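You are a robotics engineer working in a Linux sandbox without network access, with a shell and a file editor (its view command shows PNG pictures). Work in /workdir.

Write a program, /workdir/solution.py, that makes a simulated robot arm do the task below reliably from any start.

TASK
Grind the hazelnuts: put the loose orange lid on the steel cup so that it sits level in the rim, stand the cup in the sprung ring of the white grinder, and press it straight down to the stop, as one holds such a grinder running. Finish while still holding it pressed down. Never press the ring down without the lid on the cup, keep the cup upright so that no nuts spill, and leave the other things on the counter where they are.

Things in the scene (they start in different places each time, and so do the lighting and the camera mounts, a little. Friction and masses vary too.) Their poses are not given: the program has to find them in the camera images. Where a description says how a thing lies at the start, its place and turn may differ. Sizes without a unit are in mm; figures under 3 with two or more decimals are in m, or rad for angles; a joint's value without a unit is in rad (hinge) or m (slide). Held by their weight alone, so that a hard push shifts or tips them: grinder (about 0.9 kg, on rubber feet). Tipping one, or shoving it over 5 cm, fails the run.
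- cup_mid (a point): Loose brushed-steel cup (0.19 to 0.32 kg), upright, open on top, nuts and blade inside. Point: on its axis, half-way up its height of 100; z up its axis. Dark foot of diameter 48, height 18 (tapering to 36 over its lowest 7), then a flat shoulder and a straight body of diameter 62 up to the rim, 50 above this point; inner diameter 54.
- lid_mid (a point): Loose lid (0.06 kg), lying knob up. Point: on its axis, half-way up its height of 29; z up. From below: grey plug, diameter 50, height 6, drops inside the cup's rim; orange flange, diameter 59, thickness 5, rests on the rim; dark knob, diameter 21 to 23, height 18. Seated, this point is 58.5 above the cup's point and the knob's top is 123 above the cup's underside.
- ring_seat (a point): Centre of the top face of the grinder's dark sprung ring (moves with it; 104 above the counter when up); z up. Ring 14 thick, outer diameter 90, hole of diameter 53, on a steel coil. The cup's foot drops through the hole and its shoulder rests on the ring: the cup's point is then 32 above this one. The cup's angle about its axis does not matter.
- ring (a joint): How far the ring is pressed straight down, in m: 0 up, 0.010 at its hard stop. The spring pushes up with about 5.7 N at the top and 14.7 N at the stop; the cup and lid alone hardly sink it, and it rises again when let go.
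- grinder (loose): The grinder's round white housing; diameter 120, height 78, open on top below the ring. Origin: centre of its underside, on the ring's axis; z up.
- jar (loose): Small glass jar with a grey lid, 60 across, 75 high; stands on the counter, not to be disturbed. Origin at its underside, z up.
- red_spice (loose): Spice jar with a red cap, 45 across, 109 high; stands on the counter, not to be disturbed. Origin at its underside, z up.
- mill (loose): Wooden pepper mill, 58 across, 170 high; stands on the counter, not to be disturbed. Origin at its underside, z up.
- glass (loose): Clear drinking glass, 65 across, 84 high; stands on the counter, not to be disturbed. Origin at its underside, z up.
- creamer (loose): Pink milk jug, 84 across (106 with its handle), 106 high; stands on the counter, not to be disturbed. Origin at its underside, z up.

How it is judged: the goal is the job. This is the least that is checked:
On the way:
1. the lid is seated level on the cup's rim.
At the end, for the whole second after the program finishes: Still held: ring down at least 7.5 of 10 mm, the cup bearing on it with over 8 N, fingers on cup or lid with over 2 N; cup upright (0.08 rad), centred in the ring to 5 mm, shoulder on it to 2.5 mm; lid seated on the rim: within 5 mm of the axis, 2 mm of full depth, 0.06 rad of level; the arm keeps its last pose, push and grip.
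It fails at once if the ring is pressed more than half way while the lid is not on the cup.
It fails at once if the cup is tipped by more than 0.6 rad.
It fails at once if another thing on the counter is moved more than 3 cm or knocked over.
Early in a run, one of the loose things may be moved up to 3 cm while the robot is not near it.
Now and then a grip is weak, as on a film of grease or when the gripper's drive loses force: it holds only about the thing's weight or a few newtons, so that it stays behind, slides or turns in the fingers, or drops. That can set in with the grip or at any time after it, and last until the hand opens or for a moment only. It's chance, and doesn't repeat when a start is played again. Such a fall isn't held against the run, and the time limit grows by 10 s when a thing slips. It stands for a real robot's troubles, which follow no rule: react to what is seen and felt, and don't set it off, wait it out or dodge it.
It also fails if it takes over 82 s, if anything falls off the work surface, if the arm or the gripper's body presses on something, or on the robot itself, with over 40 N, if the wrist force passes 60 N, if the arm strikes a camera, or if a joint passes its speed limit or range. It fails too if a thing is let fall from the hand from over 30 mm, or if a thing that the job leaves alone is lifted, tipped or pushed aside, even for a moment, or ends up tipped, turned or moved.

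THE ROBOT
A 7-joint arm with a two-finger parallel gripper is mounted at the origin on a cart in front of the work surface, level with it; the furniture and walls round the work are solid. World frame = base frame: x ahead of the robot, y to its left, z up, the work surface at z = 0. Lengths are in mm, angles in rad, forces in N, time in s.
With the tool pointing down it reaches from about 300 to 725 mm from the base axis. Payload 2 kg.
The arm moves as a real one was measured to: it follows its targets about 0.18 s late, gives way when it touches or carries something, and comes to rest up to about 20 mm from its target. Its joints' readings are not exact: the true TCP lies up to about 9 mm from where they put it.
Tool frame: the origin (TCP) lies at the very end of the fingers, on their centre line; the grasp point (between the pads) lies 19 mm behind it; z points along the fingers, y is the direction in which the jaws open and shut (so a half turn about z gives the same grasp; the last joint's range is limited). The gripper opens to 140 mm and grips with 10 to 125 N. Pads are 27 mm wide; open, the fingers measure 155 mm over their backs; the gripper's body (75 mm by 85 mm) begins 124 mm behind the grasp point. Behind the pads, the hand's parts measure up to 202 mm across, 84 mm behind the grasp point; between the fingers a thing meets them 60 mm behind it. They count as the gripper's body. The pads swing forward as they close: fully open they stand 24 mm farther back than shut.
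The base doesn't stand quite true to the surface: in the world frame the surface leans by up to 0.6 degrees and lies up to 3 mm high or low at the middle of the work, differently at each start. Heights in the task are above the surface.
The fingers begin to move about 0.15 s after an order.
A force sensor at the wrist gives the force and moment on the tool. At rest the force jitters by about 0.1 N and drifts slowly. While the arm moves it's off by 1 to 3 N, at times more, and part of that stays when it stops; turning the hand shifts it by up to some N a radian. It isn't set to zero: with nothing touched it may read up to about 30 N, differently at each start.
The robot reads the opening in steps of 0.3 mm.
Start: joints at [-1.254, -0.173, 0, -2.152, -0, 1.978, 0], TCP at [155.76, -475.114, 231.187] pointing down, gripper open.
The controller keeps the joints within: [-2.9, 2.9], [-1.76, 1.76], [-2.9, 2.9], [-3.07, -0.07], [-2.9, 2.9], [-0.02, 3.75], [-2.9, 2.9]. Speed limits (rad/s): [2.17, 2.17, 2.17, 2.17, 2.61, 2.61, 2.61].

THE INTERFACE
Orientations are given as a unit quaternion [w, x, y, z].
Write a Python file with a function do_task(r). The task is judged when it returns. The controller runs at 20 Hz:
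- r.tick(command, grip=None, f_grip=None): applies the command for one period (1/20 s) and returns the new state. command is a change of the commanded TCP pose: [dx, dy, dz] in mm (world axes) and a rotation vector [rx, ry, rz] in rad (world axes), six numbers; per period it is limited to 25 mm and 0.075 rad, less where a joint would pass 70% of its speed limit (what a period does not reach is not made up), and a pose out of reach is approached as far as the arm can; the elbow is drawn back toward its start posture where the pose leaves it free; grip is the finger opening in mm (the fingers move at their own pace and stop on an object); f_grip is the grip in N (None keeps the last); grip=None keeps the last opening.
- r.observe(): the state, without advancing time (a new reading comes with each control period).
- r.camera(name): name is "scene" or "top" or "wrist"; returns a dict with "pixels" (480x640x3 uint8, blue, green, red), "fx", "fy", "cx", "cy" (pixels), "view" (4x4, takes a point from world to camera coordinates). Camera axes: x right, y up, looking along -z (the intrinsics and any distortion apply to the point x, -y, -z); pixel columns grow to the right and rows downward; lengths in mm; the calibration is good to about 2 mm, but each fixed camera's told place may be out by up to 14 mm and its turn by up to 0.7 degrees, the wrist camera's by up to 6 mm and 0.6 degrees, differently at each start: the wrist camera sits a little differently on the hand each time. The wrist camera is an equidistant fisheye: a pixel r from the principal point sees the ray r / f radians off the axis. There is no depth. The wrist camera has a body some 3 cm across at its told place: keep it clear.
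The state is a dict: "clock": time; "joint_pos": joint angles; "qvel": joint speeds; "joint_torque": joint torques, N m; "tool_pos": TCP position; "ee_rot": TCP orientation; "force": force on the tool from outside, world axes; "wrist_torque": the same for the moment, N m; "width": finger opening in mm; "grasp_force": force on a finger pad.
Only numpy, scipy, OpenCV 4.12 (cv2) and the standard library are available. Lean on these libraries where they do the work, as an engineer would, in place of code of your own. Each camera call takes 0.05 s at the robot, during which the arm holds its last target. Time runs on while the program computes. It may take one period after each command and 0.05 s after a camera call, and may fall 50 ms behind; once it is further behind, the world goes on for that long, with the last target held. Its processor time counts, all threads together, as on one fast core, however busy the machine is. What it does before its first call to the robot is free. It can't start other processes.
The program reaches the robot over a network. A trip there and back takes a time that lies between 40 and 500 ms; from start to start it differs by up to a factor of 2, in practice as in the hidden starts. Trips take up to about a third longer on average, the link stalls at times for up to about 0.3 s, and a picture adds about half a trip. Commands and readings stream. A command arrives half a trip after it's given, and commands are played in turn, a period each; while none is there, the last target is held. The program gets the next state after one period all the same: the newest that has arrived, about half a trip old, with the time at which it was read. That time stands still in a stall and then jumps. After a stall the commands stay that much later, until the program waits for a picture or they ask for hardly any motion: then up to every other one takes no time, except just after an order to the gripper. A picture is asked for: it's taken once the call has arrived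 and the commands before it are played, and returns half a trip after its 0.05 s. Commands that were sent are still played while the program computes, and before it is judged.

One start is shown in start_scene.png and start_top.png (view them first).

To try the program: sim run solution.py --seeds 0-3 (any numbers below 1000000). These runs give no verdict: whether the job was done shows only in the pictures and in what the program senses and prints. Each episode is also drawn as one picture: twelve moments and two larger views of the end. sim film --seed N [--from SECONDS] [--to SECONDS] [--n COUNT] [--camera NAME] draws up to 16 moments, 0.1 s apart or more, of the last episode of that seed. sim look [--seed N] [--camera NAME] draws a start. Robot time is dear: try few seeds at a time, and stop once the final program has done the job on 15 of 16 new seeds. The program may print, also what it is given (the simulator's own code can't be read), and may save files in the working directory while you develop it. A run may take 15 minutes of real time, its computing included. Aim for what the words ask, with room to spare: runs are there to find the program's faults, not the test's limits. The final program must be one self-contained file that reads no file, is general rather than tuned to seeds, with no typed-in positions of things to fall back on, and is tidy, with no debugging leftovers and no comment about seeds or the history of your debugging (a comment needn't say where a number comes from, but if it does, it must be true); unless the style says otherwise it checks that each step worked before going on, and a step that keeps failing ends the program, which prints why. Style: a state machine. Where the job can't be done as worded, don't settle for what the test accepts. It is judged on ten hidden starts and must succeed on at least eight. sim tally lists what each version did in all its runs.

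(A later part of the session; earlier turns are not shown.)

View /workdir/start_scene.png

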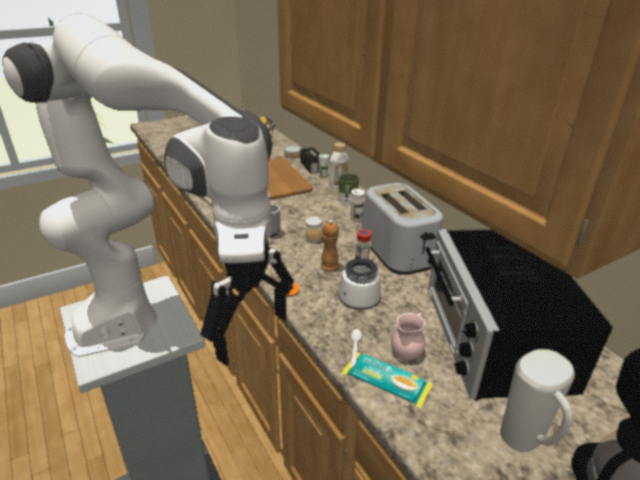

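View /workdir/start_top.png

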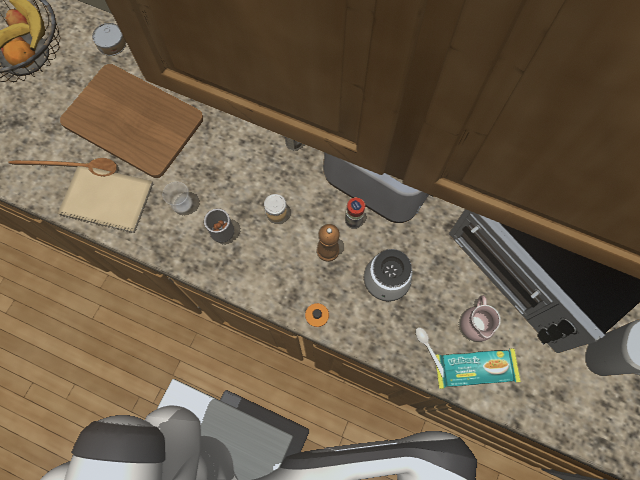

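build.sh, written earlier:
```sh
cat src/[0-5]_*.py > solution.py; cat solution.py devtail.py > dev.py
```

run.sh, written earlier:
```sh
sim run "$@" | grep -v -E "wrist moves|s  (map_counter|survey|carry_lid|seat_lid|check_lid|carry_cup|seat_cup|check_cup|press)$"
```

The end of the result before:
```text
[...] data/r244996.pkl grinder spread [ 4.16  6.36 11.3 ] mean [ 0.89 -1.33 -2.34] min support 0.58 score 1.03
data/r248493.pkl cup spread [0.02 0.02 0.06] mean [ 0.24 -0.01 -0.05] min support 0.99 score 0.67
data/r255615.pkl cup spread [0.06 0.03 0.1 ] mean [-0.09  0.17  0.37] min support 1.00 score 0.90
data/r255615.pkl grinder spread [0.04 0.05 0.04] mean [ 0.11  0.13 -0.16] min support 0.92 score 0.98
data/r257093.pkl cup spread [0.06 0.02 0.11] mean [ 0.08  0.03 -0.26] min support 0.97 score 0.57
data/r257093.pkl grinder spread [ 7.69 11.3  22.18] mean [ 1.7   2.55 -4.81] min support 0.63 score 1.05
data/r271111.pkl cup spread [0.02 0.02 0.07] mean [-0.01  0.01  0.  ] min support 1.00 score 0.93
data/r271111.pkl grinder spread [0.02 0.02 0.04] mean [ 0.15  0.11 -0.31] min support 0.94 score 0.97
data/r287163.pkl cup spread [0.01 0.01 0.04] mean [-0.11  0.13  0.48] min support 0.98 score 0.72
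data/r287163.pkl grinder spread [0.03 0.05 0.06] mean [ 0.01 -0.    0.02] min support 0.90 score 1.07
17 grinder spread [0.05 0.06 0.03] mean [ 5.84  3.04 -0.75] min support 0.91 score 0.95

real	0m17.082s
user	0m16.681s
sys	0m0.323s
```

```bash
cd /workdir && cat solution.py | head -520
```

```bash
cd /workdir && cat solution.py | tail -n +521
```

```bash
cd /workdir && cat b11.py run.sh build.sh devtail.py
```

```text
"""Put the lid on the cup, stand the cup in the grinder's ring and hold it pressed down.

The top camera gives a rough map of the counter.  The wrist camera, calibrated against the
fingers, measures each part just before it is handled.  The hand's yaw and lean are chosen to
clear the neighbours and the wall cabinet.  The job itself is the state machine in `Job`.
Lengths are in mm, angles in rad, forces in N; poses are in the frame of the arm's readings.
"""
from collections import Counter, deque, namedtuple
from itertools import product

import cv2
import numpy as np
from scipy.optimize import least_squares
from scipy.spatial.transform import Rotation, Slerp

cv2.setNumThreads(1)

DT = 0.05
UP = np.array([0.0, 0.0, 1.0])
ROUND = np.linspace(0, 2 * np.pi, 12, endpoint=False)

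# Heights above each part's underside, and radii.
FLANGE_LOW, FLANGE_TOP, KNOB_TOP, FLANGE_R = 6.0, 11.0, 29.0, 29.5
SHOULDER, RIM, CUP_R, BORE_R = 18.0, 100.0, 31.0, 27.0
RING_TOP, RING_R, HOLE_R, HOUSING_R = 104.0, 45.0, 26.5, 60.0
LID_SEAT = RIM - FLANGE_LOW          # seated lid above the cup's underside
CUP_SEAT = RING_TOP - SHOULDER       # seated cup above the grinder's underside

# Each thing as upright cylinders (radius, height).
SHAPES = {
    "lid": [(30, 11), (12, 29)],
    "cup": [(31, 100)],
    "grinder": [(60, 78), (47, 104)],
    "jar": [(30, 75)],
    "red_spice": [(23, 109)],
    "mill": [(29, 170)],
    "glass": [(33, 84)],
    "creamer": [(46, 106)],
}

PARTS = ("lid", "cup", "grinder")

# The kitchen's fixed furniture.
COUNTER = (375.0, 730.0, -540.0, 480.0)      # stretch of counter that is searched: x, x, y, y
CABINET_X, CABINET_Z = 660.0, 360.0          # lower front edge of the wall cabinets
APPLIANCES_X, APPLIANCES_Z = 725.0, 220.0    # front and top of the toaster and the oven


class StepFailed(Exception):
    """A step's check did not pass; `resume` names the state to try next."""

    def __init__(self, why, resume):
        super().__init__(why)
        self.resume = resume


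class GiveUp(Exception):
    """The job cannot go on."""


def frame(position, rotation=None):
    pose = np.eye(4)
    pose[:3, 3] = position
    if rotation is not None:
        pose[:3, :3] = rotation.as_matrix()
    return pose


def apply(pose, points):
    return points @ pose[:3, :3].T + pose[:3, 3]


def tilt_of(pose):
    return float(np.arccos(np.clip(pose[2, 2], -1, 1)))


def hand_rotation(yaw, lean):
    """Fingers down, jaws level, the wrist leaning back (to the camera's side) by `lean`."""
    return Rotation.from_euler("ZYX", [yaw, -lean, np.pi])


def pad_retreat(width):
    """How far the finger tips stand behind the TCP; the pads swing on 100 mm links."""
    return 100.0 * (1.0 - np.sqrt(1.0 - (width / 200.0 - 0.049) ** 2))


def hand_boxes(width):
    """The gripper in the tool frame, as boxes (x0, x1, y0, y1, z0, z1)."""
    y, z = width / 2, -pad_retreat(width)
    knuckle = max(y + 31, 63)
    half = [(-13.5, 13.5, y, y + 7.5, z - 66, z),
            (-13.5, 13.5, y, y + 14, z - 76, z - 44),
            (-19, 19, y - 4, y + 33, z - 105, z - 70),
            (-19, 19, y / 2 - 4, (y + 35 + knuckle) / 2, -140, z - 100),
            (-38, 38, 0, knuckle, -200, -140)]
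    return half + [(x0, x1, -y1, -y0, z0, z1) for x0, x1, y0, y1, z0, z1 in half]


def box_points(box, step):
    axes = [np.linspace(a, b, int(np.ceil((b - a) / step)) + 1) for a, b in np.reshape(box, (3, 2))]
    return np.stack(np.meshgrid(*axes), -1).reshape(-1, 3)


def circle(radius, height, angles):
    return np.c_[radius * np.cos(angles), radius * np.sin(angles), np.full(len(angles), height)]


# ------------------------------------------------------------------------------ pictures

class View:
    """One picture with its camera model."""

    def __init__(self, shot, fisheye):
        self.bgr = shot["pixels"].astype(np.float32)
        self.focal = np.array([shot["fx"], -shot["fy"]])
        self.centre = np.array([shot["cx"], shot["cy"]])
        self.view = np.array(shot["view"], float)
        self.fisheye = fisheye
        self.hand = None          # pose of the tool when a wrist picture was taken
        self.hidden = np.zeros(self.bgr.shape[:2], np.uint8)

    @property
    def eye(self):
        return np.linalg.inv(self.view)[:3, 3]

    def project(self, points):
        p = apply(self.view, points)
        if self.fisheye:
            off = np.hypot(p[..., 0], p[..., 1]) + 1e-9
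            scale = np.arctan2(off, -p[..., 2]) / off
        else:
            scale = -1.0 / p[..., 2]
        return self.centre + self.focal * p[..., :2] * scale[..., None]

    def hide(self, points, hidden=True):
        """Marks the convex body spanned by `points` as blocking the view, or as being in plain sight."""
        hull = cv2.convexHull(self.project(points).round().astype(np.int32))
        cv2.fillConvexPoly(self.hidden, hull, int(hidden))
        cv2.polylines(self.hidden, [hull], True, int(hidden), 5)

    def shows(self, name, at):
        """Whether nearly all of a standing thing is in sight."""
        radius, height = SHAPES[name][-1]
        rings = np.array([at + circle(radius, z, ROUND) for z in (0, height / 2, height)])
        return self.sample(self.project(rings))[1].mean() > 0.94

    def sample(self, pixels):
        """Colours at `pixels` (rows x columns x 2), and which of them can be seen."""
        at = pixels.astype(np.float32)
        blocked = cv2.remap(self.hidden, at, None, cv2.INTER_NEAREST, borderValue=1)
        return cv2.remap(self.bgr, at, None, cv2.INTER_LINEAR), blocked == 0


def brightness(bgr):
    return np.log(bgr.mean(-1) + 15.0)


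def warmth(bgr):
    """0 for grey, about 0.2 for the counter, 0.6 and more for the lid; shadows hardly change it."""
    return (bgr[..., 2] - bgr[..., 0]) / (bgr[..., 2] + bgr[..., 0] + 12.0)


def ramp(value, zero, one):
    return np.clip((value - zero) / (one - zero), 0, 1)


# ------------------------------------------------------------------- finding things roughly

Layer = namedtuple("Layer", "seen light red yellow")

COLOURS = {
    "dark": lambda c: ramp(c.light, -0.1, -0.5),
    "pale": lambda c: ramp(c.light, -0.15, 0.2),
    "grey": lambda c: ramp(c.red + c.yellow, -0.04, -0.18) * ramp(c.red, 0.12, 0.04) * ramp(c.red, -0.5, -0.3),
    "orange": lambda c: ramp(c.yellow, 0.28, 0.42) * ramp(c.red, -0.05, 0.05),
    "brown": lambda c: ramp(c.red, 0.08, 0.17) * ramp(c.yellow, 0.08, 0.2) * ramp(c.red - c.yellow, 0.5, 0.3),
    "red": lambda c: ramp(c.red - c.yellow, 0.3, 0.6) * ramp(c.red, 0.4, 0.7),
    "pink": lambda c: ramp(c.red - c.yellow, 0.06, 0.14) * ramp(c.red, -0.02, 0.03) * ramp(c.yellow, 0.0, -0.06),
}


class Plan:
    """A picture redrawn as seen from above at chosen heights, on which round marks are scored."""

    CELL, PAD = 2.0, 70.0

    def __init__(self, view, area, floor):
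        self.view, self.floor, self.layers = view, floor, {}
        x0, x1, y0, y1 = area
        self.x, self.y = np.meshgrid(np.arange(x0 - self.PAD, x1 + self.PAD, self.CELL),
                                     np.arange(y0 - self.PAD, y1 + self.PAD, self.CELL), indexing="ij")
        self.inside = (self.x >= x0) & (self.x <= x1) & (self.y >= y0) & (self.y <= y1)
        bgr, seen = self.level(0)
        self.counter = np.median(bgr[seen], 0) if seen.any() else np.ones(3, np.float32)

    def level(self, height):
        points = np.dstack([self.x, self.y, np.full_like(self.x, self.floor + height)])
        return self.view.sample(self.view.project(points))

    def layer(self, height):
        """Colour at one height, as logarithms of ratios to the counter's, which cancels the lighting."""
        if height not in self.layers:
            bgr, seen = self.level(height)
            blue, green, red = cv2.split(np.log((bgr + 6) / (self.counter + 6)))
            self.layers[height] = Layer(seen.astype(np.float32), (blue + green + red) / 3,
                                        red - green, green - blue)
        return self.layers[height]

    def kernel(self, inner, outer):
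        n = int(outer / self.CELL) + 1
        dx, dy = np.mgrid[-n:n + 1, -n:n + 1] * self.CELL
        r = np.hypot(dx, dy) + 1e-6
        weight = np.clip(np.minimum(r - inner, outer - r) / self.CELL + 0.5, 0, 1)
        return weight / weight.sum(), dx / r, dy / r

    @staticmethod
    def visible(layer, weight):
        """Share of a mark that can be seen; one that is mostly hidden is marked down."""
        return 1.0 if layer.seen.all() else np.maximum(cv2.filter2D(layer.seen, -1, weight), 0.6)

    def band(self, colour, height, inner, outer):
        """Share of the ring between two radii that shows `colour`."""
        layer, (weight, _, _) = self.layer(height), self.kernel(inner, outer)
        return cv2.filter2D(COLOURS[colour](layer) * layer.seen, -1, weight) / self.visible(layer, weight)

    def edge(self, height, radius):
        """How consistently it gets brighter outwards across a circle, -1 to 1."""
        layer, (weight, ux, uy) = self.layer(height), self.kernel(radius - 1, radius + 1)
        gx, gy = np.gradient(layer.light)
        norm = layer.seen / (np.hypot(gx, gy) + 0.04)
        total = cv2.filter2D(gx * norm, -1, weight * ux) + cv2.filter2D(gy * norm, -1, weight * uy)
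        return total / self.visible(layer, weight)

    def score(self, name):
        band, edge = self.band, self.edge
        if name == "lid":
            return (band("orange", 10, 16, 27) - band("orange", 10, 34, 42)
                    - 0.5 * band("orange", 20, -2, 8))
        if name == "red_spice":
            return band("red", 104, 12, 21) - band("red", 104, 30, 38)
        if name == "creamer":
            return band("pink", 60, -2, 40) - band("pink", 60, 55, 65)
        if name == "mill":
            return (0.5 * band("brown", 12, -2, 27) + 0.5 * band("brown", 145, 6, 21)
                    - band("brown", 85, 55, 66))
        if name == "grinder":
            return (0.4 * band("dark", 104, 29, 43) + 0.4 * band("grey", 104, 29, 43)
                    + 0.4 * edge(104, 45) + 0.4 * band("grey", 30, 40, 58) - 0.6 * band("grey", 0, 64, 69))
        if name == "cup":
            return (0.5 * edge(100, 26) - 0.4 * edge(100, 32)
                    + 0.3 * band("grey", 100, 20, 31) + 0.2 * band("dark", 100, -2, 24)
                    - 0.4 * band("grey", 50, 48, 58))
        if name == "jar":
            return (band("grey", 75, -2, 23) * band("pale", 75, -2, 23) * 0.6
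                    - 0.6 * edge(75, 27) - 0.3 * band("grey", 75, 33, 42))
        return (0.4 * (edge(84, 29) - edge(84, 35)) + 0.6 * band("grey", 6, -2, 24)
                + 0.2 * band("grey", 84, -2, 32) - 0.5 * band("grey", 45, 52, 62))

    def find(self, name, others):
        """Best place for a thing that does not overlap the `others`: (position, score)."""
        free = self.inside.copy()
        for other, at in others.items():
            free &= np.hypot(self.x - at[0], self.y - at[1]) > SHAPES[name][0][0] + SHAPES[other][0][0] - 14
        score = np.where(free, self.score(name), -1.0)
        best = np.unravel_index(np.argmax(score), score.shape)
        return np.array([self.x[best], self.y[best], self.floor]), float(score[best])


# Things in the order in which they are searched for, each with the score of a clear sighting.
FOUND = {"lid": 0.45, "red_spice": 0.7, "creamer": 0.6, "mill": 0.6,
         "grinder": 0.8, "cup": 0.6, "jar": 0.8, "glass": 0.7}


def around(at, radius):
    return at[0] - radius, at[0] + radius, at[1] - radius, at[1] + radius


def has_moved(view, name, at, least_score):
    """A thing's new place, if it fits the picture clearly better than the old one does; else None."""
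    place, score = Plan(view, around(at, 42), at[2]).find(name, {})
    if score < least_score or np.linalg.norm(place - at) < 10 or not view.shows(name, place):
        return None
    return place if Plan(view, around(at, 6), at[2]).find(name, {})[1] < 0.8 * score else None


def map_shift(top, wrist, floor, y, reach=50.0):
    """Shift from the top camera's map to the arm's frame near `y`, by matching the counter's pattern."""
    def pattern(view, grow, height):
        plan = Plan(view, (460 - grow, 580 + grow, y - 90 - grow, y + 90 + grow), height)
        layer = plan.layer(0)
        detail = cv2.GaussianBlur(layer.light, None, 1.5) - cv2.GaussianBlur(layer.light, None, 4)
        return np.clip(detail, -0.06, 0.06) * cv2.erode(layer.seen, np.ones((9, 9)))

    match = cv2.matchTemplate(pattern(top, reach, 0.0), pattern(wrist, 0, floor), cv2.TM_CCOEFF_NORMED)
    best = np.unravel_index(np.argmax(match), match.shape)
    return reach - Plan.CELL * np.array(best), float(match[best])


# --------------------------------------------------------------------- measuring things finely

# Points on a thing's visible edges, in its own frame.  Going `outward` across the edge, the cue
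# (0 brightness, 1 warmth) rises (sign 1), falls (-1) or does either (0).
Edges = namedtuple("Edges", "points along outward cue sign")
Fit = namedtuple("Fit", "pose support")     # support: share of the edges found that agree with the pose
BRIGHT, WARM = 0, 1
FIXED = 1e-5                                # uncertainty of a coordinate that is not to be fitted


def join(parts):
    return Edges(*map(np.concatenate, zip(*parts)))


def arc(radius, height, start, stop, cue, sign):
    angles = np.linspace(start, stop, max(4, int(radius * (stop - start) / 2.5)))
    return Edges(circle(radius, height, angles), circle(1, 0, angles + np.pi / 2), circle(1, 0, angles),
                 np.full(len(angles), cue), np.full(len(angles), sign))


def line(start, stop, outward, cue, sign, count=12):
    along = np.subtract(stop, start) / np.linalg.norm(np.subtract(stop, start))
    return Edges(np.linspace(start, stop, count), np.tile(along, (count, 1)), np.tile(outward, (count, 1)),
                 np.full(count, cue), np.full(count, sign))


def facing(eye, radius):
    """Bearing of the eye, and half the angle of a cylinder's wall that faces it."""
    return np.arctan2(eye[1], eye[0]), np.arccos(min(radius / np.hypot(eye[0], eye[1]), 1.0))


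def flange_edges(eye, lift=0.0):
    """The flange's silhouette; its rounded edge makes it a little smaller than the nominal size."""
    radius, bevel = FLANGE_R - 0.45, 1.6
    near, half = facing(eye, radius)
    return [arc(radius, lift + FLANGE_LOW, near - half, near + half, WARM, -1),
            arc(radius, lift + FLANGE_TOP - bevel, near + half, near - half + 2 * np.pi, WARM, -1)]


def wall_edges(eye):
    near, half = facing(eye, CUP_R)
    sides = [line(*(circle(CUP_R, z, np.array([a]))[0] for z in (26, 90)), [np.cos(a), np.sin(a), 0], WARM, 1)
             for a in (near - half, near + half)]
    return sides + [arc(CUP_R, SHOULDER + 2, near - half, near + half, WARM, 1)]


def wall_outline(eye):
    return join(wall_edges(eye))


def lid_outline(eye):
    return join(flange_edges(eye))


def rim_outline(eye):
    near, half = facing(eye, CUP_R)
    return join(wall_edges(eye)[:2] + [arc(BORE_R, RIM, 0, 2 * np.pi, BRIGHT, 1),
                                       arc(CUP_R, RIM, near - half, near + half, BRIGHT, -1),
                                       arc(CUP_R, RIM, near + half, near - half + 2 * np.pi, WARM, 1)])


def cup_top_outline(eye):
    return join(flange_edges(eye, LID_SEAT))


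def closed_cup_outline(eye):
    return join(wall_edges(eye) + flange_edges(eye, LID_SEAT))


def grinder_outline(eye):
    near, half = facing(eye, HOUSING_R)
    return join([arc(RING_R, RING_TOP, 0, 2 * np.pi, BRIGHT, 1), arc(HOLE_R, RING_TOP, 0, 2 * np.pi, BRIGHT, 0),
                 arc(HOUSING_R, 6, near - half, near + half, BRIGHT, -1)])


def pad_outline(width):
    """Silhouette of the wide-open pads as the wrist camera sees it, in the tool frame."""
    parts, tip = [], -pad_retreat(width) - 0.6
    for side in (1, -1):
        inner, outer = side * (width / 2 + 0.45), side * (width / 2 + 7.15)
        parts += [line([-13, inner + side * 1.5, tip], [-13, outer - side * 1.5, tip], [0, 0, 1], BRIGHT, 1),
                  line([-11, inner, tip], [11, inner, tip], [0, 0, 1], BRIGHT, 1),
                  line([13, inner, tip - 4], [13, inner, tip - 45], [0, -side, 0], BRIGHT, 1),
                  line([-13, outer, tip - 4], [-13, outer, tip - 38], [0, side, 0], BRIGHT, 1)]
    return join(parts)


def edge_normals(view, edges, pose):
    """Pixels of the edge points, and the outward unit normals there."""
    pixels = view.project(apply(pose, edges.points))
    along = view.project(apply(pose, edges.points + edges.along)) - pixels
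    outward = view.project(apply(pose, edges.points + edges.outward)) - pixels
    normal = along[:, ::-1] * [1, -1] / np.linalg.norm(along, axis=1)[:, None]
    return pixels, normal * np.sign((normal * outward).sum(1))[:, None]


def cues(edges, bgr):
    return np.where(edges.cue[:, None] == WARM, 2.5 * warmth(bgr), brightness(bgr))


def signed(edges, rise):
    return np.where(edges.sign[:, None] == 0, np.abs(rise), rise * edges.sign[:, None])


def match_edges(view, edges, pose, reach):
    """Searches `reach` pixels across each edge point.

    Returns the points that found an edge, where it lies, its normal, and how many points were visible.
    """
    pixels, normal = edge_normals(view, edges, pose)
    steps = np.arange(-reach - 2.5, reach + 2.6, 0.5)
    bgr, seen = view.sample(pixels[:, None] + steps[:, None] * normal[:, None])

    cue, steps = cues(edges, bgr), steps[2:-2]
    rise = signed(edges, cue[:, 4:] - cue[:, :-4]) * (seen[:, 4:] & seen[:, :-4])
    best = np.argmax((rise * (1 - 0.4 * (steps / reach) ** 2))[:, 3:-3], 1)[:, None] + 3
    visible = seen[:, len(seen[0]) // 2]
    found = visible & (np.take_along_axis(rise, best, 1)[:, 0] > 0.07)

    # Sub-pixel place: the centroid of the change (of plain brightness, as its logarithm would bias it).
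    level = np.where(edges.cue[:, None] == WARM, cue, bgr.mean(-1))
    window = best + np.arange(-3, 4)
    change = np.take_along_axis((level[:, 3:-1] - level[:, 1:-3]) ** 2, window, 1) + 1e-9
    shift = (change * steps[window]).sum(1) / change.sum(1)
    return edges.points[found], (pixels + shift[:, None] * normal)[found], normal[found], int(visible.sum())


def tempered(errors, scale):
    """Residuals whose squares sum to the Cauchy loss, so that wrong matches count for little."""
    return np.sign(errors) * scale * np.sqrt(np.log1p((errors / scale) ** 2))


def fit_pose(view, edges, guess, spread, pivot, reaches):
    """Fits a pose to the edges in a picture, searching ever less far for them.

    `spread` is the guess's uncertainty: a shift (3) and a turn (3) about the point `pivot` of the thing.
    """
    centre = apply(guess, pivot)

    def pose_of(x):
        x = x * spread
        return frame(centre + x[:3], Rotation.from_rotvec(x[3:])) @ frame(-centre) @ guess

    def misfit(x):
        return ((view.project(apply(pose_of(x), points)) - pixels) * normals).sum(1)

    x = np.zeros(6)
    for reach in reaches:
        points, pixels, normals, visible = match_edges(view, edges, pose_of(x), reach)
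        x = least_squares(lambda x: np.r_[tempered(misfit(x), max(0.4, reach / 4)), 0.5 * x], x, max_nfev=12).x
    return Fit(pose_of(x), np.sum(np.abs(misfit(x)) < 1.0) / max(len(points), 0.7 * visible, 25))


def measure(view, outline, guess, shift, lift, tilt=FIXED, pivot=0.0, reaches=(7, 4, 2)):
    """Pose of a round thing, known beforehand to `shift` sideways, `lift` in height and `tilt`."""
    edges = outline(apply(np.linalg.inv(guess), view.eye))
    return fit_pose(view, edges, guess, np.array([shift, shift, lift, tilt, tilt, FIXED]), pivot * UP, reaches)


def measure_standing(view, outline, at, tilt, pivot):
    """Like `measure` for a rough place: first tries a grid of shifts, sideways and along the line of sight."""
    edges, ray = outline(view.eye - at), at + pivot * UP - view.eye
    grid = box_points((-9, 9, -9, 9, -4, 4), 1.5)
    shifts = grid * [1, 1, 0] + 2.5 * grid[:, 2:] * ray / ray[2]
    pixels = view.project(edges.points[:, None] + at + shifts)
    across = 1.6 * edge_normals(view, edges, frame(at))[1][:, None]
    (inner, seen), (outer, _) = view.sample(pixels - across), view.sample(pixels + across)
    rise = np.clip(signed(edges, cues(edges, outer) - cues(edges, inner)), -0.1, 0.3)
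    best = np.argmax((rise * seen).sum(0) / (seen.sum(0) + 20))
    return measure(view, outline, frame(at + shifts[best]), 4, 5, tilt, pivot, (4, 3, 2))


def fit_mount(view, hand, width):
    """Correction to the wrist camera's told mount (in the tool frame), from where it sees the pads."""
    pivot = apply(np.linalg.inv(hand), view.eye)
    spread = np.array([3, 3, 3, 0.004, 0.004, 0.004])
    fit = fit_pose(view, pad_outline(width), hand, spread, pivot, (18, 12, 6, 3, 2))
    return Fit(np.linalg.inv(hand) @ fit.pose, fit.support)


# ------------------------------------------------------------------------------- the arm

LINKS = [(0, 333, 0), (0, 0, -1), (0, 316, 1), (82.5, 0, 1), (-82.5, 384, -1), (0, 0, 1), (88, 0, 1)]
WRIST_TO_FLANGE, WRIST_TO_TCP = 107.0, 350.9
# The arm behaves as springs at the joints and at the flange, with dry friction in the joints (SI units).
JOINT_SPRINGS = np.array([40, 30, 50, 25, 35, 25, 10.0])
FLANGE_SPRINGS = np.array([400, 400, 400, 15, 15, 15.0])
JOINT_FRICTION = np.array([0.77, 0.95, 0.85, 0.75, 0.83, 0.72, 0.33])
JOINT_SPEEDS = np.array([2.17, 2.17, 2.17, 2.17, 2.61, 2.61, 2.61])
TO_MM = np.array([1000, 1000, 1000, 1, 1, 1.0])


def joint_frames(joints):
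    pose, frames = np.eye(4), []
    for (a, d, twist), angle in zip(LINKS, joints):
        ca, sa, c, s = 1 - abs(twist), twist, np.cos(angle), np.sin(angle)
        pose = pose @ np.array([[c, -s, 0, a], [s * ca, c * ca, -sa, -sa * d],
                                [s * sa, c * sa, ca, ca * d], [0, 0, 0, 1]])
        frames.append(pose)
    return np.array(frames)


def jacobian(frames, reach):
    """SI Jacobian of the point `reach` mm beyond the last joint."""
    axes, origins = frames[:, :3, 2], frames[:, :3, 3]
    return np.r_[np.cross(axes, origins[-1] + reach * axes[-1] - origins).T / 1000, axes.T]


class Arm:
    """Holds the TCP on `target` to about a millimetre, against friction, sag and load."""

    FRICTION_SHARE = 0.85     # under-compensating avoids chatter
    FRICTION_RAMP = np.array([4, 1.5, 4, 1.5, 3, 1.5, 3]) / 1000     # joint error at which the compensation is full
    TRIM_GAIN = np.array([1.4, 1.4, 1.4, 0.8, 0.8, 0.8])
    TRIM_LIMIT = np.array([12, 12, 12, 0.03, 0.03, 0.03])
    LAG = 8                   # periods from a command to its effect in the readings

    def __init__(self, robot):
        self.robot = robot
        self.state = robot.observe()
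        self.target, self.rotation = self.position, self.orientation
        self.sent, self.sent_rotation = self.target, self.rotation
```

```text
        self.recent = deque([(self.target, self.rotation)] * self.LAG, self.LAG)
        self.forces = deque([self.state["force"]], 6)
        self.postures = deque([self.state["joint_pos"]], self.LAG)
        self.trim = np.zeros(6)
        self.push = 0.0           # downward force asked of the tool
        self.touching = False     # the trim must not wind up against a contact
        self.guard = None         # called after every period

    @property
    def position(self):
        return np.array(self.state["tool_pos"], float)

    @property
    def orientation(self):
        return Rotation.from_quat(self.state["ee_rot"], scalar_first=True)

    @property
    def pose(self):
        return frame(self.position, self.orientation)

    @property
    def width(self):
        return self.state["width"]

    @property
    def force(self):
        return np.mean(self.forces, 0)

    def error(self, position, rotation):
        return np.r_[position - self.position, (rotation * self.orientation.inv()).as_rotvec()]

    def update_trim(self):
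        """Integrates the error, except along the motion, where it is only lag."""
        error = self.error(*self.recent[0])
        travel = self.target - self.recent[0][0]
        distance = np.linalg.norm(travel)
        if self.touching or distance > 10 or (self.rotation * self.recent[0][1].inv()).magnitude() > 0.02:
            return
        if distance > 0.5:
            error[:3] -= travel * (error[:3] @ travel) / distance ** 2
        error = np.clip(error, -self.TRIM_LIMIT / 3, self.TRIM_LIMIT / 3)
        self.trim = np.clip(self.trim + self.TRIM_GAIN * DT * error, -self.TRIM_LIMIT, self.TRIM_LIMIT)

    def feed_forward(self):
        """Offset of the command that winds the springs up to beat friction and give the push."""
        joints = self.state["joint_pos"]
        frames = joint_frames(joints)
        flange, tcp = jacobian(frames, WRIST_TO_FLANGE), jacobian(frames, WRIST_TO_TCP)
        stiffness = np.diag(JOINT_SPRINGS) + flange.T @ (FLANGE_SPRINGS[:, None] * flange)
        inverse = np.linalg.pinv(tcp)
        wanted = inverse @ (self.error(self.target, self.rotation) / TO_MM)
        wanted += (np.eye(7) - inverse @ tcp) @ (2 * (joints - self.postures[0]))     # the elbow keeps creeping
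        torque = self.FRICTION_SHARE * JOINT_FRICTION * np.clip(wanted / self.FRICTION_RAMP, -1, 1)
        return TO_MM * (tcp @ np.linalg.solve(stiffness, torque - self.push * tcp[2]))

    def tick(self, grip=None, f_grip=None):
        self.update_trim()
        offset = self.trim + self.feed_forward()
        step = self.target + offset[:3] - self.sent
        turn = (Rotation.from_rotvec(offset[3:]) * self.rotation * self.sent_rotation.inv()).as_rotvec()
        step *= min(1.0, 22.0 / (np.linalg.norm(step) + 1e-9))
        turn *= min(1.0, 0.06 / (np.linalg.norm(turn) + 1e-9))
        self.state = self.robot.tick(np.r_[step, turn], grip, f_grip)
        self.sent, self.sent_rotation = self.sent + step, Rotation.from_rotvec(turn) * self.sent_rotation
        self.recent.append((self.target, self.rotation))
        self.forces.append(self.state["force"])
        self.postures.append(self.state["joint_pos"])
        if self.guard:
            self.guard()

    def wait(self, seconds):
        for _ in range(round(seconds / DT)):
            self.tick()

    def joint_time(self, motion, steps=12):
        """Time that an even, straight motion needs if no joint is to pass half its speed limit."""
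        joints, seconds = np.array(self.state["joint_pos"]), 0.0
        for _ in range(steps):
            rates = np.linalg.pinv(jacobian(joint_frames(joints), WRIST_TO_TCP)) @ (motion / TO_MM)
            joints += rates / steps
            seconds = max(seconds, np.max(np.abs(rates) / (0.5 * JOINT_SPEEDS)))
        return min(seconds, 4.0)

    def move(self, position, rotation=None, speed=220.0):
        """Runs the target along a straight line, starting and stopping smoothly."""
        start, start_rotation = self.target, self.rotation
        turn = np.zeros(3) if rotation is None else (rotation * start_rotation.inv()).as_rotvec()
        distance, angle = np.linalg.norm(position - start), np.linalg.norm(turn)
        seconds = max(1.5 * distance / speed, np.sqrt(6 * distance / 1200), 1.5 * angle / 0.9,
                      1.5 * self.joint_time(np.r_[position - start, turn]), DT)
        for u in np.linspace(0, 1, int(np.ceil(seconds / DT)) + 1)[1:]:
            u = u * u * (3 - 2 * u)
            self.target = start + u * (position - start)
            self.rotation = Rotation.from_rotvec(u * turn) * start_rotation
            self.tick()

    def settle(self, tolerance=2.0, timeout=1.5):
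        """Waits until the TCP stays within `tolerance` of the target; says whether it did."""
        good = 0
        for _ in range(round(timeout / DT)):
            self.tick()
            error = (self.target - self.position) * [1, 1, 0.5]
            good = good + 1 if np.linalg.norm(error) < tolerance else 0
            if good >= 3:
                return True
        return False

    def set_grip(self, width, force):
        """Moves the fingers and waits until they stand still."""
        self.tick(width, force)
        widths = deque(maxlen=4)
        for period in range(40):
            self.tick()
            widths.append(self.width)
            stopped = len(widths) == 4 and np.ptp(widths) < 0.4
            if stopped and (abs(self.width - width) < 2 or self.state["grasp_force"] > 5 or period > 20):
                break

    def lower(self, height, speed, touch, creep=8.0):
        """Goes straight down to `height`, the last `creep` mm slowly; stops and returns True on contact."""
        free, rest = self.force[2], 0
        while rest < 12 and (self.target[2] > height or self.position[2] > height + 0.4):
            left = self.target[2] - height
            self.target = self.target - UP * min(left, DT * min(speed, 8 + 3 * max(left - creep, 0)))
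            rest += left <= 0
            self.tick()
            if min(self.forces[-1][2], self.forces[-2][2]) - free > touch:
                self.target = np.r_[self.target[:2], self.position[2]]
                self.touching = True
                return True
        return False

    def rise(self, height, speed=150.0):
        self.touching = False
        self.move(np.r_[self.target[:2], max(height, self.target[2])], speed=speed)


# --------------------------------------------------------------------------- keeping clear

YAWS = np.radians(np.arange(-90, 91, 10))
LEANS = np.radians([0, 4, 8, 12, 16, 20, 24])
MARGIN = 28.0             # clearance beyond which more is of no benefit


def hand_points(width):
    """Points on the fingers, the wrist, its boss and the camera, in the tool frame."""
    boss = Rotation.from_euler("z", np.pi / 4).apply(box_points((0, 92, -35, 35, -295, -244), 100))
    wrist = [circle(50, z, ROUND) for z in (-244, -300, -360, -430)]
    camera = box_points((-104, -64, 5, 45, -244, -204), 40)
    return np.vstack([box_points(box, 20) for box in hand_boxes(width)] + wrist + [boss, camera])


def load_points(name):
    """Points on a carried thing, in its own frame."""
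    levels = {"lid": [(25, 0), (FLANGE_R, FLANGE_LOW), (FLANGE_R, FLANGE_TOP)],
              "cup": [(18, 0), (CUP_R, SHOULDER), (CUP_R, 60), (CUP_R, RIM + 5)]}[name]
    return np.vstack([circle(radius, height, ROUND) for radius, height in levels])


def clearance(points, things):
    """Least distance of each set of points (... x n x 3) from the things and the furniture."""
    x, y, z = np.moveaxis(points, -1, 0)
    gap = np.minimum(np.maximum(CABINET_X - x, CABINET_Z - z), np.maximum(APPLIANCES_X - x, z - APPLIANCES_Z))
    for name, at in things.items():
        off = np.hypot(x - at[0], y - at[1])
        for radius, height in SHAPES[name]:
            gap = np.minimum(gap, np.maximum(off - radius, z - at[2] - height))
    return gap.min(-1)


def crowding(gap):
    return (np.maximum(MARGIN - gap, 0) / 8) ** 2


def wrist_strain(tcp, axis):
    """Grows as the hand comes into line with the forearm, where the wrist is singular."""
    wrist = tcp - WRIST_TO_TCP * axis
    out = wrist * [1, 1, 0] / np.hypot(wrist[0], wrist[1])
    wrist = wrist - 88 * (out - axis * (out @ axis))
    reach, rise = wrist @ out, wrist[2] - 333
    upper, fore, span = np.hypot(316, 82.5), np.hypot(384, 82.5), np.hypot(reach, rise)
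    pitch = (np.arctan2(rise, reach) - np.arctan2(82.5, 384)
             - np.arccos(np.clip((span ** 2 + fore ** 2 - upper ** 2) / (2 * span * fore), -1, 1)))
    bend = np.arccos((np.cos(pitch) * out + np.sin(pitch) * UP) @ axis)
    return (max(0.45 - bend, 0) / 0.1) ** 2


def best_yaw(tcp, lean, width, things, preferred):
    """(cost, yaw, clearance) of the best way to come straight down to `tcp` with this lean."""
    rotations = Rotation.concatenate([hand_rotation(yaw, lean) for yaw in YAWS]).as_matrix()
    points = np.einsum("kij,nj->kni", rotations, hand_points(width)) + tcp
    near = {name: at for name, at in things.items() if np.hypot(*(at - tcp)[:2]) < 230}
    gap = np.minimum(clearance(points, near), clearance(points + 130 * UP, {}))
    cost = (crowding(gap) + [wrist_strain(tcp, axis) for axis in rotations[:, :, 2]]
            + 0.5 * (YAWS - preferred) ** 2 + 3 * abs(lean - LEANS[2]))
    best = np.argmin(cost)
    return cost[best], YAWS[best], gap[best]


def path_cost(path, points, things):
    """How crowded, awkward and long a path of (position, rotation) waypoints is, and its least clearance."""
    positions = np.array([position for position, _ in path])
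    knots = np.r_[0, np.cumsum(np.linalg.norm(np.diff(positions, axis=0), axis=1) + 0.1)]
    at = np.linspace(0, knots[-1], int(knots[-1] / 25) + 4)
    rotations = Slerp(knots, Rotation.concatenate([rotation for _, rotation in path]))(at).as_matrix()
    centres = np.column_stack([np.interp(at, knots, column) for column in positions.T])
    gap = clearance(np.einsum("kij,nj->kni", rotations, points) + centres[:, None], things)
    strain = max(map(wrist_strain, centres, rotations[:, :, 2]))
    return crowding(gap).sum() + strain + knots[-1] / 150, gap.min()


def best_path(start, goals, heights, points, things):
    """The best way to any of the goals: up, across (straight or bowed towards the robot), up or down.

    Low ways are preferred, as a load that slips has less far to fall.  Returns (clearance, waypoints).
    """
    options = []
    for goal in goals:
        (p0, r0), (p1, r1) = start, goal
        halfway = Slerp([0, 1], Rotation.concatenate([r0, r1]))(0.5)
        levels = sorted({max(height, min(p0[2], p1[2])) for height in heights})
        for level, bow in product(levels, (0, 70, 140)):
            a, b = np.r_[p0[:2], level], np.r_[p1[:2], level]
            middle = (a + b) / 2 - [bow, 0, 0]
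            if bow and middle[0] < COUNTER[0] + 45:
                continue
            path = [start, (a, r0)] + [(middle, halfway)] * (bow > 0) + [(b, r1), goal]
            cost, gap = path_cost(path, points, things)
            options.append((cost + level / 40 - p1[2] / 150, gap, path))
            if gap >= MARGIN:
                break
    return min(options, key=lambda option: option[0])[1:]


# -------------------------------------------------------------------------------- the job

OPEN = {"lid": 44.0, "cup": 82.0}            # opening for the approach
HELD = {"lid": 20.0, "cup": 60.0}            # opening as read when holding
SQUEEZE = {"lid": 40.0, "cup": 70.0}
WEIGHT = {"lid": 0.6, "cup": 3.1}
MAX_SLIDE = {"lid": 6.0, "cup": 9.0}         # in the fingers, before it is gripped afresh
CUP_GRIP_HEIGHT = 56.0                       # finger tips above the cup's underside
CARRY_HEIGHTS = (27.0, 135.0, 198.0)         # of the lowest point: low, over the jars, over the mill
LOOKOUT_HEIGHT = 210.0
REACH = 715.0
RING_TRAVEL = 10.0
PRESS_FORCE = 20.0                           # the ring reaches its stop at 14.7 N
BUMP_FORCE = 30.0
GOOD_FIT = 0.6
MAX_FAILURES = 5                             # of any one state
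# Seen at a slant, the lid seems to stand farther off than the rim does; feeling for the bore's
# walls gave this many mm per unit tangent of the viewing angle.
SLANT_BIAS = 1.8
LID_RETRY_SHIFTS = [(0, 0), (0, 0), (0.9, 0), (-0.9, 0.4), (0, -0.9)]     # of the aim, one for each try


class Job:
    """Each state is a method that returns the next state's name, or raises StepFailed.

    map_counter > survey > grasp_lid > carry_lid > seat_lid > check_lid > grasp_cup > carry_cup >
    seat_cup > check_cup > press > done.  Recovery: check_grip, put_down, back_off, take_stock.
    """

    def __init__(self, robot):
        self.robot = robot
        self.arm = Arm(robot)
        self.arm.guard = self.watch
        self.idle_force = self.arm.force
        self.laden_force = None   # vertical force reading while the cup is being carried
        self.told_mount = None    # tool frame to wrist camera, as told
        self.mount = None         # its correction
        self.top = None           # first picture from the top camera
        self.chart = {}           # (place, score) in that camera's frame, of things not handled yet
        self.shift = np.zeros(3)  # from that frame to the arm's
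        self.floor = 0.0          # height of the counter
        self.things = {}          # centre of the underside of each thing that is standing
        self.lean = LEANS[2]
        self.load = None          # name of what is in the hand
        self.grip = None          # its pose in the tool frame
        self.first_grip = None    # the same when it was gripped
        self.viewpoints = []      # from where the load's seat has been looked at during this grip
        self.failures = Counter()

    def run(self):
        state = "map_counter"
        while state != "done":
            self.say(state)
            try:
                state = getattr(self, state)()
            except StepFailed as failure:
                self.say(f"{state} failed: {failure}")
                self.laden_force = None
                self.failures[state] += 1
                if self.failures[state] >= MAX_FAILURES:
                    raise GiveUp(f"{state} keeps failing: {failure}") from failure
                state = failure.resume

    def say(self, text):
        print(f"{self.arm.state['clock']:5.1f} s  {text}")

    # ---- states

    def map_counter(self):
        view, hand = View(self.robot.camera("wrist"), fisheye=True), self.arm.pose
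        self.told_mount = view.view @ hand
        self.mount, support = fit_mount(view, hand, self.arm.width)
        if support < GOOD_FIT:
            raise StepFailed("the wrist camera does not see the fingers", "map_counter")
        self.top, self.things, self.chart = View(self.robot.camera("top"), fisheye=False), {}, {}
        plan = Plan(self.top, COUNTER, 0.0)
        for name, clear in FOUND.items():
< truncated lines 312-480 >
... 20)
        position, rotation = self.lookout(self.things["lid"])
        position[2] = max(position[2], self.things["lid"][2] + KNOB_TOP + 60)
        arm.rise(position[2], 260)
        arm.tick(110)
        arm.move(position, rotation, 320)
        arm.settle(4.0)
        view = self.look()
        lid = self.search(view, "lid", lid_outline, (0, LID_SEAT, LID_SEAT + CUP_SEAT), 220)
        if lid is None:
            raise StepFailed("no lid lying knob up is to be seen", "take_stock")
        self.things["lid"] = lid
        self.chart.pop("lid", None)
        self.refresh(view)
        if lid[2] > self.floor + LID_SEAT / 2:
            cup = lid - LID_SEAT * UP
            if np.linalg.norm(cup - self.things["cup"]) < 15:
                return "check_lid"
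            if measure(view, wall_outline, frame(cup), 8, FIXED, reaches=(12, 7, 4, 2)).support > GOOD_FIT:
                self.things["cup"] = cup
                return "check_lid"
        cup = self.search(view, "cup", rim_outline, (0, CUP_SEAT), 150)
        if cup is not None:
            self.things["cup"] = cup
        return "grasp_lid"

    # ---- sensing

    def watch(self):
        """Runs every period: notices a lost load or a collision."""
        arm = self.arm
        if self.load and arm.width < HELD[self.load] - 9:
            name = self.load
            self.unload(np.r_[arm.position[:2], self.floor])
            raise StepFailed(f"the {name} slipped out of the fingers", "take_stock")
        if self.laden_force is not None and arm.force[2] - self.laden_force > 0.6 * WEIGHT["cup"]:
            raise StepFailed("the cup's weight has left the hand", "check_grip")
        if np.linalg.norm(arm.state["force"] - self.idle_force) > BUMP_FORCE + max(arm.push, 0):
            arm.guard, arm.push = None, 0.0
            arm.target, arm.rotation = arm.position, arm.orientation
            arm.wait(0.5)
            raise GiveUp("the hand ran into something")

    def look(self):
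        """A wrist picture with the mount corrected and the hand masked."""
        view = View(self.robot.camera("wrist"), fisheye=True)
        view.hand = np.linalg.inv(view.view) @ self.told_mount
        view.view = self.told_mount @ self.mount @ np.linalg.inv(view.hand)
        for box in hand_boxes(self.arm.width):
            view.hide(apply(view.hand, box_points(box, 35)))
        return view

    def look_at_load(self, over_seat=False):
        """Measures how the load lies in the hand; returns the picture with the load masked too."""
        view, name, best = self.look(), self.load, None
        expected = view.hand @ self.grip
        if name == "lid":
            outline, tilt, pivot, longest = lid_outline, 0.03, FLANGE_TOP, 12
        else:
            # The lid is in front of the fingers.  The cup's grey wall does not show against the ring.
            view.hide(apply(expected, circle(CUP_R + 3, RIM + 3, ROUND)), hidden=False)
            outline, tilt = (cup_top_outline, 0.004) if over_seat else (closed_cup_outline, 0.03)
            pivot, longest = RIM, 42
        for slide in range(0, longest + 1, 6):
            fit = measure(view, outline, frame(-slide * UP) @ expected, 3, 4, tilt, pivot)
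            best = fit if best is None or fit.support > best.support else best
            if best.support > 0.88:
                break
        if best.support < 0.72:
            raise StepFailed(f"the {name} is not to be seen where it was held", "put_down")
        self.grip = np.linalg.inv(view.hand) @ best.pose
        slid = np.linalg.norm(apply(self.grip, pivot * UP) - apply(self.first_grip, pivot * UP))
        if (slid > MAX_SLIDE[name] and not over_seat) or tilt_of(best.pose) > 0.2:
            raise StepFailed(f"the {name} slid {slid:.0f} mm in the fingers and leans {tilt_of(best.pose):.2f} rad",
                             "put_down")
        view.hide(apply(best.pose, load_points(name)))
        return view

    def recheck_chart(self):
        """Looks from above for things that have been moved; those under the arm are left as they were."""
        top = View(self.robot.camera("top"), fisheye=False)
        for name, (at, first_score) in self.chart.items():
            place = has_moved(top, name, at, 0.85 * first_score)
            if place is not None:
                self.say(f"the {name} has been moved")
                self.chart[name], self.things[name] = (place, first_score), place + self.shift

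    def refresh(self, view):
        """Brings the places of the things near the hand up to date from a wrist picture."""
        shift, quality = map_shift(self.top, view, self.floor, view.hand[1, 3])
        self.shift = np.r_[shift if quality > 0.25 else self.shift[:2], self.floor]
        for name, (at, first_score) in self.chart.items():
            self.things[name] = at = at + self.shift
            place = has_moved(view, name, at, FOUND[name]) if np.hypot(*(at - view.hand[:3, 3])[:2]) < 260 else None
            if place is not None:
                self.say(f"the {name} has been moved")
                self.chart[name], self.things[name] = (place - self.shift, first_score), place

    def sight(self, view, name, radius, resume):
        """Finds a part roughly, near where it should be."""
        at = self.things[name]
        at, score = Plan(view, around(at, radius), at[2]).find(name, {})
        if score < 0.75 * FOUND[name]:
            raise StepFailed(f"the {name} is not where it was", resume)
        self.things[name] = at

    def search(self, view, name, outline, heights, radius):
        """Looks widely for a part that may stand at any of `heights`; None if it is not there."""
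        x0, x1, y0, y1 = around(self.things[name], radius)
        area, fits = (max(x0, COUNTER[0]), min(x1, COUNTER[1]), y0, y1), []
        for height in heights:
            at, score = Plan(view, area, self.floor + height).find(name, {})
            if score > 0.75 * FOUND[name]:
                fit = measure(view, outline, frame(at), 5, 4, 0.02, SHAPES[name][0][1])
                fits.append((fit.support - abs(fit.pose[2, 3] - at[2]) / 60, fit.pose[:3, 3]))
        support, at = max(fits, key=lambda fit: fit[0], default=(0, None))
        return at if support > GOOD_FIT else None

    def locate(self, view, name, outline, pivot, resume, tilt=0.008):
        """Refines a standing part's place from its edges; `pivot` is the height that matters most."""
        fit = measure_standing(view, outline, self.things[name], tilt, pivot)
        if fit.support < GOOD_FIT:
            raise StepFailed(f"cannot make out the {name}", resume)
        self.things[name] = apply(fit.pose, pivot * UP) - pivot * UP
        if abs(self.things[name][2] - self.floor) < 15:
            self.floor = self.things[name][2]

    def line_up(self, view, name, outline, pivot):
        """Corrects a part's place sideways, from what the load above it leaves in sight."""
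        fit = measure(view, outline, frame(self.things[name]), 3, FIXED, 0.008, pivot)
        if fit.support > GOOD_FIT:
            self.things[name] = apply(fit.pose, pivot * UP) - pivot * UP
        return self.things[name]

    def lid_sits_at(self, view, seat, play, height, resume="take_stock"):
        """Measures the lid; says whether it lies level at `seat`, to within `play` and `height`."""
        fit = measure(view, lid_outline, frame(seat), 4, 4, 0.08, FLANGE_TOP, reaches=(12, 7, 4, 2))
        if fit.support < GOOD_FIT:
            raise StepFailed("cannot make out the lid", resume)
        self.things["lid"] = fit.pose[:3, 3]
        error, tilt = self.things["lid"] - seat, tilt_of(fit.pose)
        off = np.hypot(error[0], error[1])
        self.say(f"the lid is {off:.1f} mm off centre, {error[2]:.1f} mm high and leans {tilt:.3f} rad")
        return off < play and error[2] < height and tilt < 0.075

    # ---- planning

    @staticmethod
    def grip_offset(name, lean):
        """Where the TCP goes from the underside of a part to be gripped, for yaw 0."""
        if name == "lid":
            return np.array([6 * np.tan(lean), 0, FLANGE_TOP + 4 + 13.5 * np.sin(lean)])
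        return np.array([25 * np.tan(lean), 0, CUP_GRIP_HEIGHT - pad_retreat(2 * CUP_R)])

    def rate_yaws(self, tcp, lean, width, ignore):
        obstacles = {name: at for name, at in self.things.items() if name not in ignore}
        return best_yaw(tcp, lean, width, obstacles, 0.5 * np.arctan2(tcp[1], tcp[0]) - 0.15)

    def clear_yaw(self, tcp, lean, width, ignore):
        _, yaw, gap = self.rate_yaws(tcp, lean, width, ignore)
        if gap < 0:
            raise GiveUp(f"no room for the hand at the {ignore[0]}")
        return yaw

    def stack(self, name):
        """A part, and those it stands on or carries."""
        return [name] + [other for other in PARTS if other != name and other in self.things
                         and np.hypot(*(self.things[other] - self.things[name])[:2]) < 25]

    def plan_grasp(self, name, destination, seat):
        """Chooses a lean that suits both pick and place, as it is kept; returns the pick's TCP and yaw."""
        def tcp(at, lean):
            return at + self.grip_offset(name, lean)[2] * UP

        pick, place, width = self.things[name], self.things[destination] + seat * UP, OPEN[name]
        self.lean = min(LEANS, key=lambda lean: (
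            self.rate_yaws(tcp(pick, lean), lean, width, self.stack(name))[0]
            + self.rate_yaws(tcp(place, lean), lean, width, self.stack(name) + [destination])[0]))
        return tcp(pick, self.lean), self.clear_yaw(tcp(pick, self.lean), self.lean, width, self.stack(name))

    def body(self, width):
        points = hand_points(width)
        return np.vstack([points, apply(self.grip, load_points(self.load))]) if self.load else points

    def lookout(self, at):
        """Where the open hand gets a good view of a place and its neighbours."""
        position = [np.clip(at[0] + 30, 450, 550), np.clip(at[1], -400, 400), self.floor + LOOKOUT_HEIGHT]
        return np.array(position), hand_rotation(-0.1, 0.1)

    def hold_above(self, at, rotation):
        """TCP position that puts the load's underside at `at`."""
        return at - rotation.apply(self.grip[:3, 3])

    # ---- moving

    def travel(self, positions, rotation, width=None):
        """Goes round or over the things on the counter to the handiest of `positions`."""
        arm = self.arm
        hang = -arm.rotation.apply(self.grip[:3, 3])[2] if self.load else 0.0
        gap, path = best_path((arm.target, arm.rotation), [(position, rotation) for position in positions],
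                              [self.floor + hang + height for height in CARRY_HEIGHTS],
                              self.body(width or arm.width), self.things)
        if gap < 0:
            raise GiveUp("no clear way across the counter")
        self.laden_force = arm.force[2] if self.load == "cup" else None
        for waypoint, turned in path[1:]:
            if np.linalg.norm(waypoint - arm.target) > 0.5 or (turned * arm.rotation.inv()).magnitude() > 0.01:
                arm.move(waypoint, turned, 260.0 if self.load else 320.0)
        arm.settle(3.0)
        self.laden_force = None

    def approach(self, name, seat, spots):
        """Carries the load to one side of a part, where the camera sees all of it; returns the picture.

        `spots` are pairs of a height above the counter and a distance from the part.
        """
        at = self.things[name]
        tcp = self.hold_above(at + seat * UP, self.arm.rotation)
        rotation = hand_rotation(self.clear_yaw(tcp, self.lean, OPEN[self.load], self.stack(name)), self.lean)
        side = rotation.apply([0, 1, 0])[:2]
        goals = [self.hold_above(np.r_[at[:2] + sign * distance * side, self.floor + height], rotation)
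                 for height, distance in spots for sign in (1, -1)]
        goals = [goal for goal in goals if np.hypot(goal[0], goal[1]) < REACH] or goals
        fresh = [goal for goal in goals if all(np.linalg.norm(goal - spot) > 20 for spot in self.viewpoints)]
        self.travel(fresh or goals, rotation)
        view = self.look_at_load()
        self.viewpoints.append(self.arm.target)
        self.refresh(view)
        self.sight(view, name, 42, f"carry_{self.load}")
        return view

    def hover(self, name, height):
        """Holds the load upright, `height` above a part's underside, and looks."""
        arm, rotation = self.arm, self.arm.rotation
        axis = rotation.apply(self.grip[:3, 2])
        if axis[2] < np.cos(0.04):
            rotation = Rotation.from_rotvec(np.cross(axis, UP)) * rotation
        position = self.hold_above(self.things[name] + height * UP, rotation)
        arm.rise(position[2])
        arm.move(position, rotation)
        arm.settle(1.5)
        return self.look_at_load(over_seat=True)

    def take(self, name, yaw):
        """Comes down on a part, grips it, lifts it clear and checks the grip."""
        arm, at = self.arm, self.things[name]
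        tcp = at + Rotation.from_euler("z", yaw).apply(self.grip_offset(name, self.lean))
        arm.move(np.r_[tcp[:2], arm.target[2]])
        if arm.lower(tcp[2], 70, 3.0, creep=0) and arm.position[2] > tcp[2] + 5:
            raise StepFailed(f"the fingers landed on the {name}", "back_off")
        arm.settle(1.2, 0.6)
        self.grip = self.first_grip = np.linalg.inv(arm.pose) @ frame(at)
        arm.set_grip(0, SQUEEZE[name])
        if abs(arm.width - HELD[name]) > 6:
            raise StepFailed(f"gripped {arm.width:.0f} mm instead of the {name}", "take_stock")
        for part in {"lid", name}:
            del self.things[part]
        self.load, self.viewpoints, arm.push = name, [], -WEIGHT[name]
        arm.rise(arm.target[2] + CARRY_HEIGHTS[0], 80)
        arm.settle(3.0, 0.8)
        self.look_at_load()

    def lower_load(self, seat, beyond, speed, touch):
        """Lowers the load towards `seat` until it touches; returns how far above the seat it stopped."""
        arm, tcp = self.arm, self.hold_above(seat, self.arm.rotation)
        arm.move(np.r_[tcp[:2], arm.target[2]])
        arm.lower(tcp[2] - beyond, speed, touch, creep=beyond + 3)
        above = (arm.pose @ self.grip)[2, 3] - seat[2]
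        self.say(f"the {self.load} stopped {above:.1f} mm above its seat")
        return above

    def let_go(self):
        """Opens the fingers and draws them up clear of the knob."""
        arm, name = self.arm, self.load
        self.unload((arm.pose @ self.grip)[:3, 3])
        arm.set_grip(OPEN[name], 20)
        arm.rise(self.things["lid"][2] + KNOB_TOP + 30)

    def unload(self, at):
        self.things[self.load] = at
        if self.load == "cup":
            self.things["lid"] = at + LID_SEAT * UP
        self.load, self.arm.push = None, 0.0


def do_task(r):
    job = Job(r)
    try:
        job.run()
        job.say("done: holding the cup pressed down")
    except GiveUp as reason:
        job.say(f"giving up: {reason}")
```

```text
from util import *
import glob,solution as S
S_=[];g=np.random.default_rng(0)
for f in sorted(glob.glob('data/r*.pkl')):
    V=views(f[6:-4]);fl=[]
    for i,v in enumerate(V[:-1]):
        n=V[i+1]
        for load,name,o,piv in(('lid','cup',rim_outline,100),('cup','grinder',grinder_outline,104)):
            if v.load==load and name in v.th and n.load==load and 60<np.hypot(*(v.th[name]-v.hand[:3,3])[:2])<150 and np.hypot(*(n.th[name]-n.hand[:3,3])[:2])<30:
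                v.hide(apply(v.hand@v.grip,load_points(load)));S_.append((f,name,v,o,piv,n.th[name]))
    v=V[0];a=Plan(v,around(v.th['lid'],70),0).find('lid',{})[0];b=V[1];c=Plan(b,around(b.th['lid'],20),2).find('lid',{})[0]
    print(f,'floor far %.1f near %.1f'%(measure(v,lid_outline,frame(a),5,3).pose[2,3],measure_standing(b,lid_outline,c,.02,11).pose[2,3]),[(n,round(t[2],1)) for ff,n,_,_,_,t in S_ if ff==f])
v=[v for v in views(229962) if v.load=='cup' and 46<v.state['clock']<48][0];v.hide(apply(v.hand@v.grip,load_points('cup')));S_.append(('17','grinder',v,grinder_outline,104,np.array([565,-24,2.])))
for f,name,v,o,piv,at in S_:
    R_=[]
    for dz in(-9,-4,0,4,9):
        a,sc=Plan(v,around(at,42),at[2]+dz).find(name,{});r=measure_standing(v,o,a,.008,piv);R_.append([*(apply(r.pose,piv*UP)-piv*UP-at),r.support,sc])
    R_=np.array(R_);print(f,name,'spread',np.ptp(R_[:,:3],axis=0),'mean',R_[:,:3].mean(0),'min support %.2f score %.2f'%(R_[:,3].min(),R_[:,4].min()))
sim run "$@" | grep -v -E "wrist moves|s  (map_counter|survey|carry_lid|seat_lid|check_lid|carry_cup|seat_cup|check_cup|press)$"
cat src/[0-5]_*.py > solution.py; cat solution.py devtail.py > dev.py


_do_task = do_task
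def do_task(r):
    import pickle, time, builtins, traceback
    rec={'ticks':[],'pics':[],'say':[],'jobs':None}
    import copy;FAULTS=copy.deepcopy(globals().get('INJECT',[]))
    class P:
        def observe(s): return r.observe()
        def tick(s,c,g=None,f=None):
            for F in FAULTS:
                if not F.get('done') and any(t==F['after'] for _,t in rec['say']):
                    F['n']=F.get('n',0)+1
                    if F['n']==F['delay']:g=F['open'];print('INJECT',F['after'])
                    if F['n']==F['delay']+F['ticks']:g=0;F['done']=1
            st=r.tick(c,g,f);a=J[0].arm;rec['ticks'].append((st,a.target.copy(),a.sent.copy(),a.push,a.trim.copy()));return st
        def camera(s,n):
            c=r.camera(n);j=J[0];rec['pics'].append((n,c,r.observe(),dict(j.things),j.load,None if j.grip is None else j.grip.copy(),rec['say'][-1]));return c
    G=globals();m0=G['measure'];bp=G['best_path']
    def m1(view,outline,*a,**k):
        f=m0(view,outline,*a,**k)
        if f.support<.88:print('      low fit',outline.__name__,round(f.support,2))
        return f
    def bp1(*a):
        g,p=bp(*a);print('      path',round(p[1][0][2]),len(p),'gap',round(g));return g,p
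    G['measure']=m1;G['best_path']=bp1
    J=[];init=Job.__init__;say=Job.say
    def i2(s,rb):J.append(s);init(s,rb)
    def s2(s,t):rec['say'].append((len(rec['ticks']),t));say(s,t)
    Job.__init__=i2;Job.say=s2
    try:_do_task(P())
    except Exception:print(traceback.format_exc())
    G['measure']=m0;G['best_path']=bp;Job.__init__=init;Job.say=say
    rec['mount']=J[0].mount;fn='data/r%d.pkl'%(int(abs(rec['pics'][1][1]['view'][0,3])*1000)%1000000);pickle.dump(rec,open(fn,'wb'));print(fn)
```

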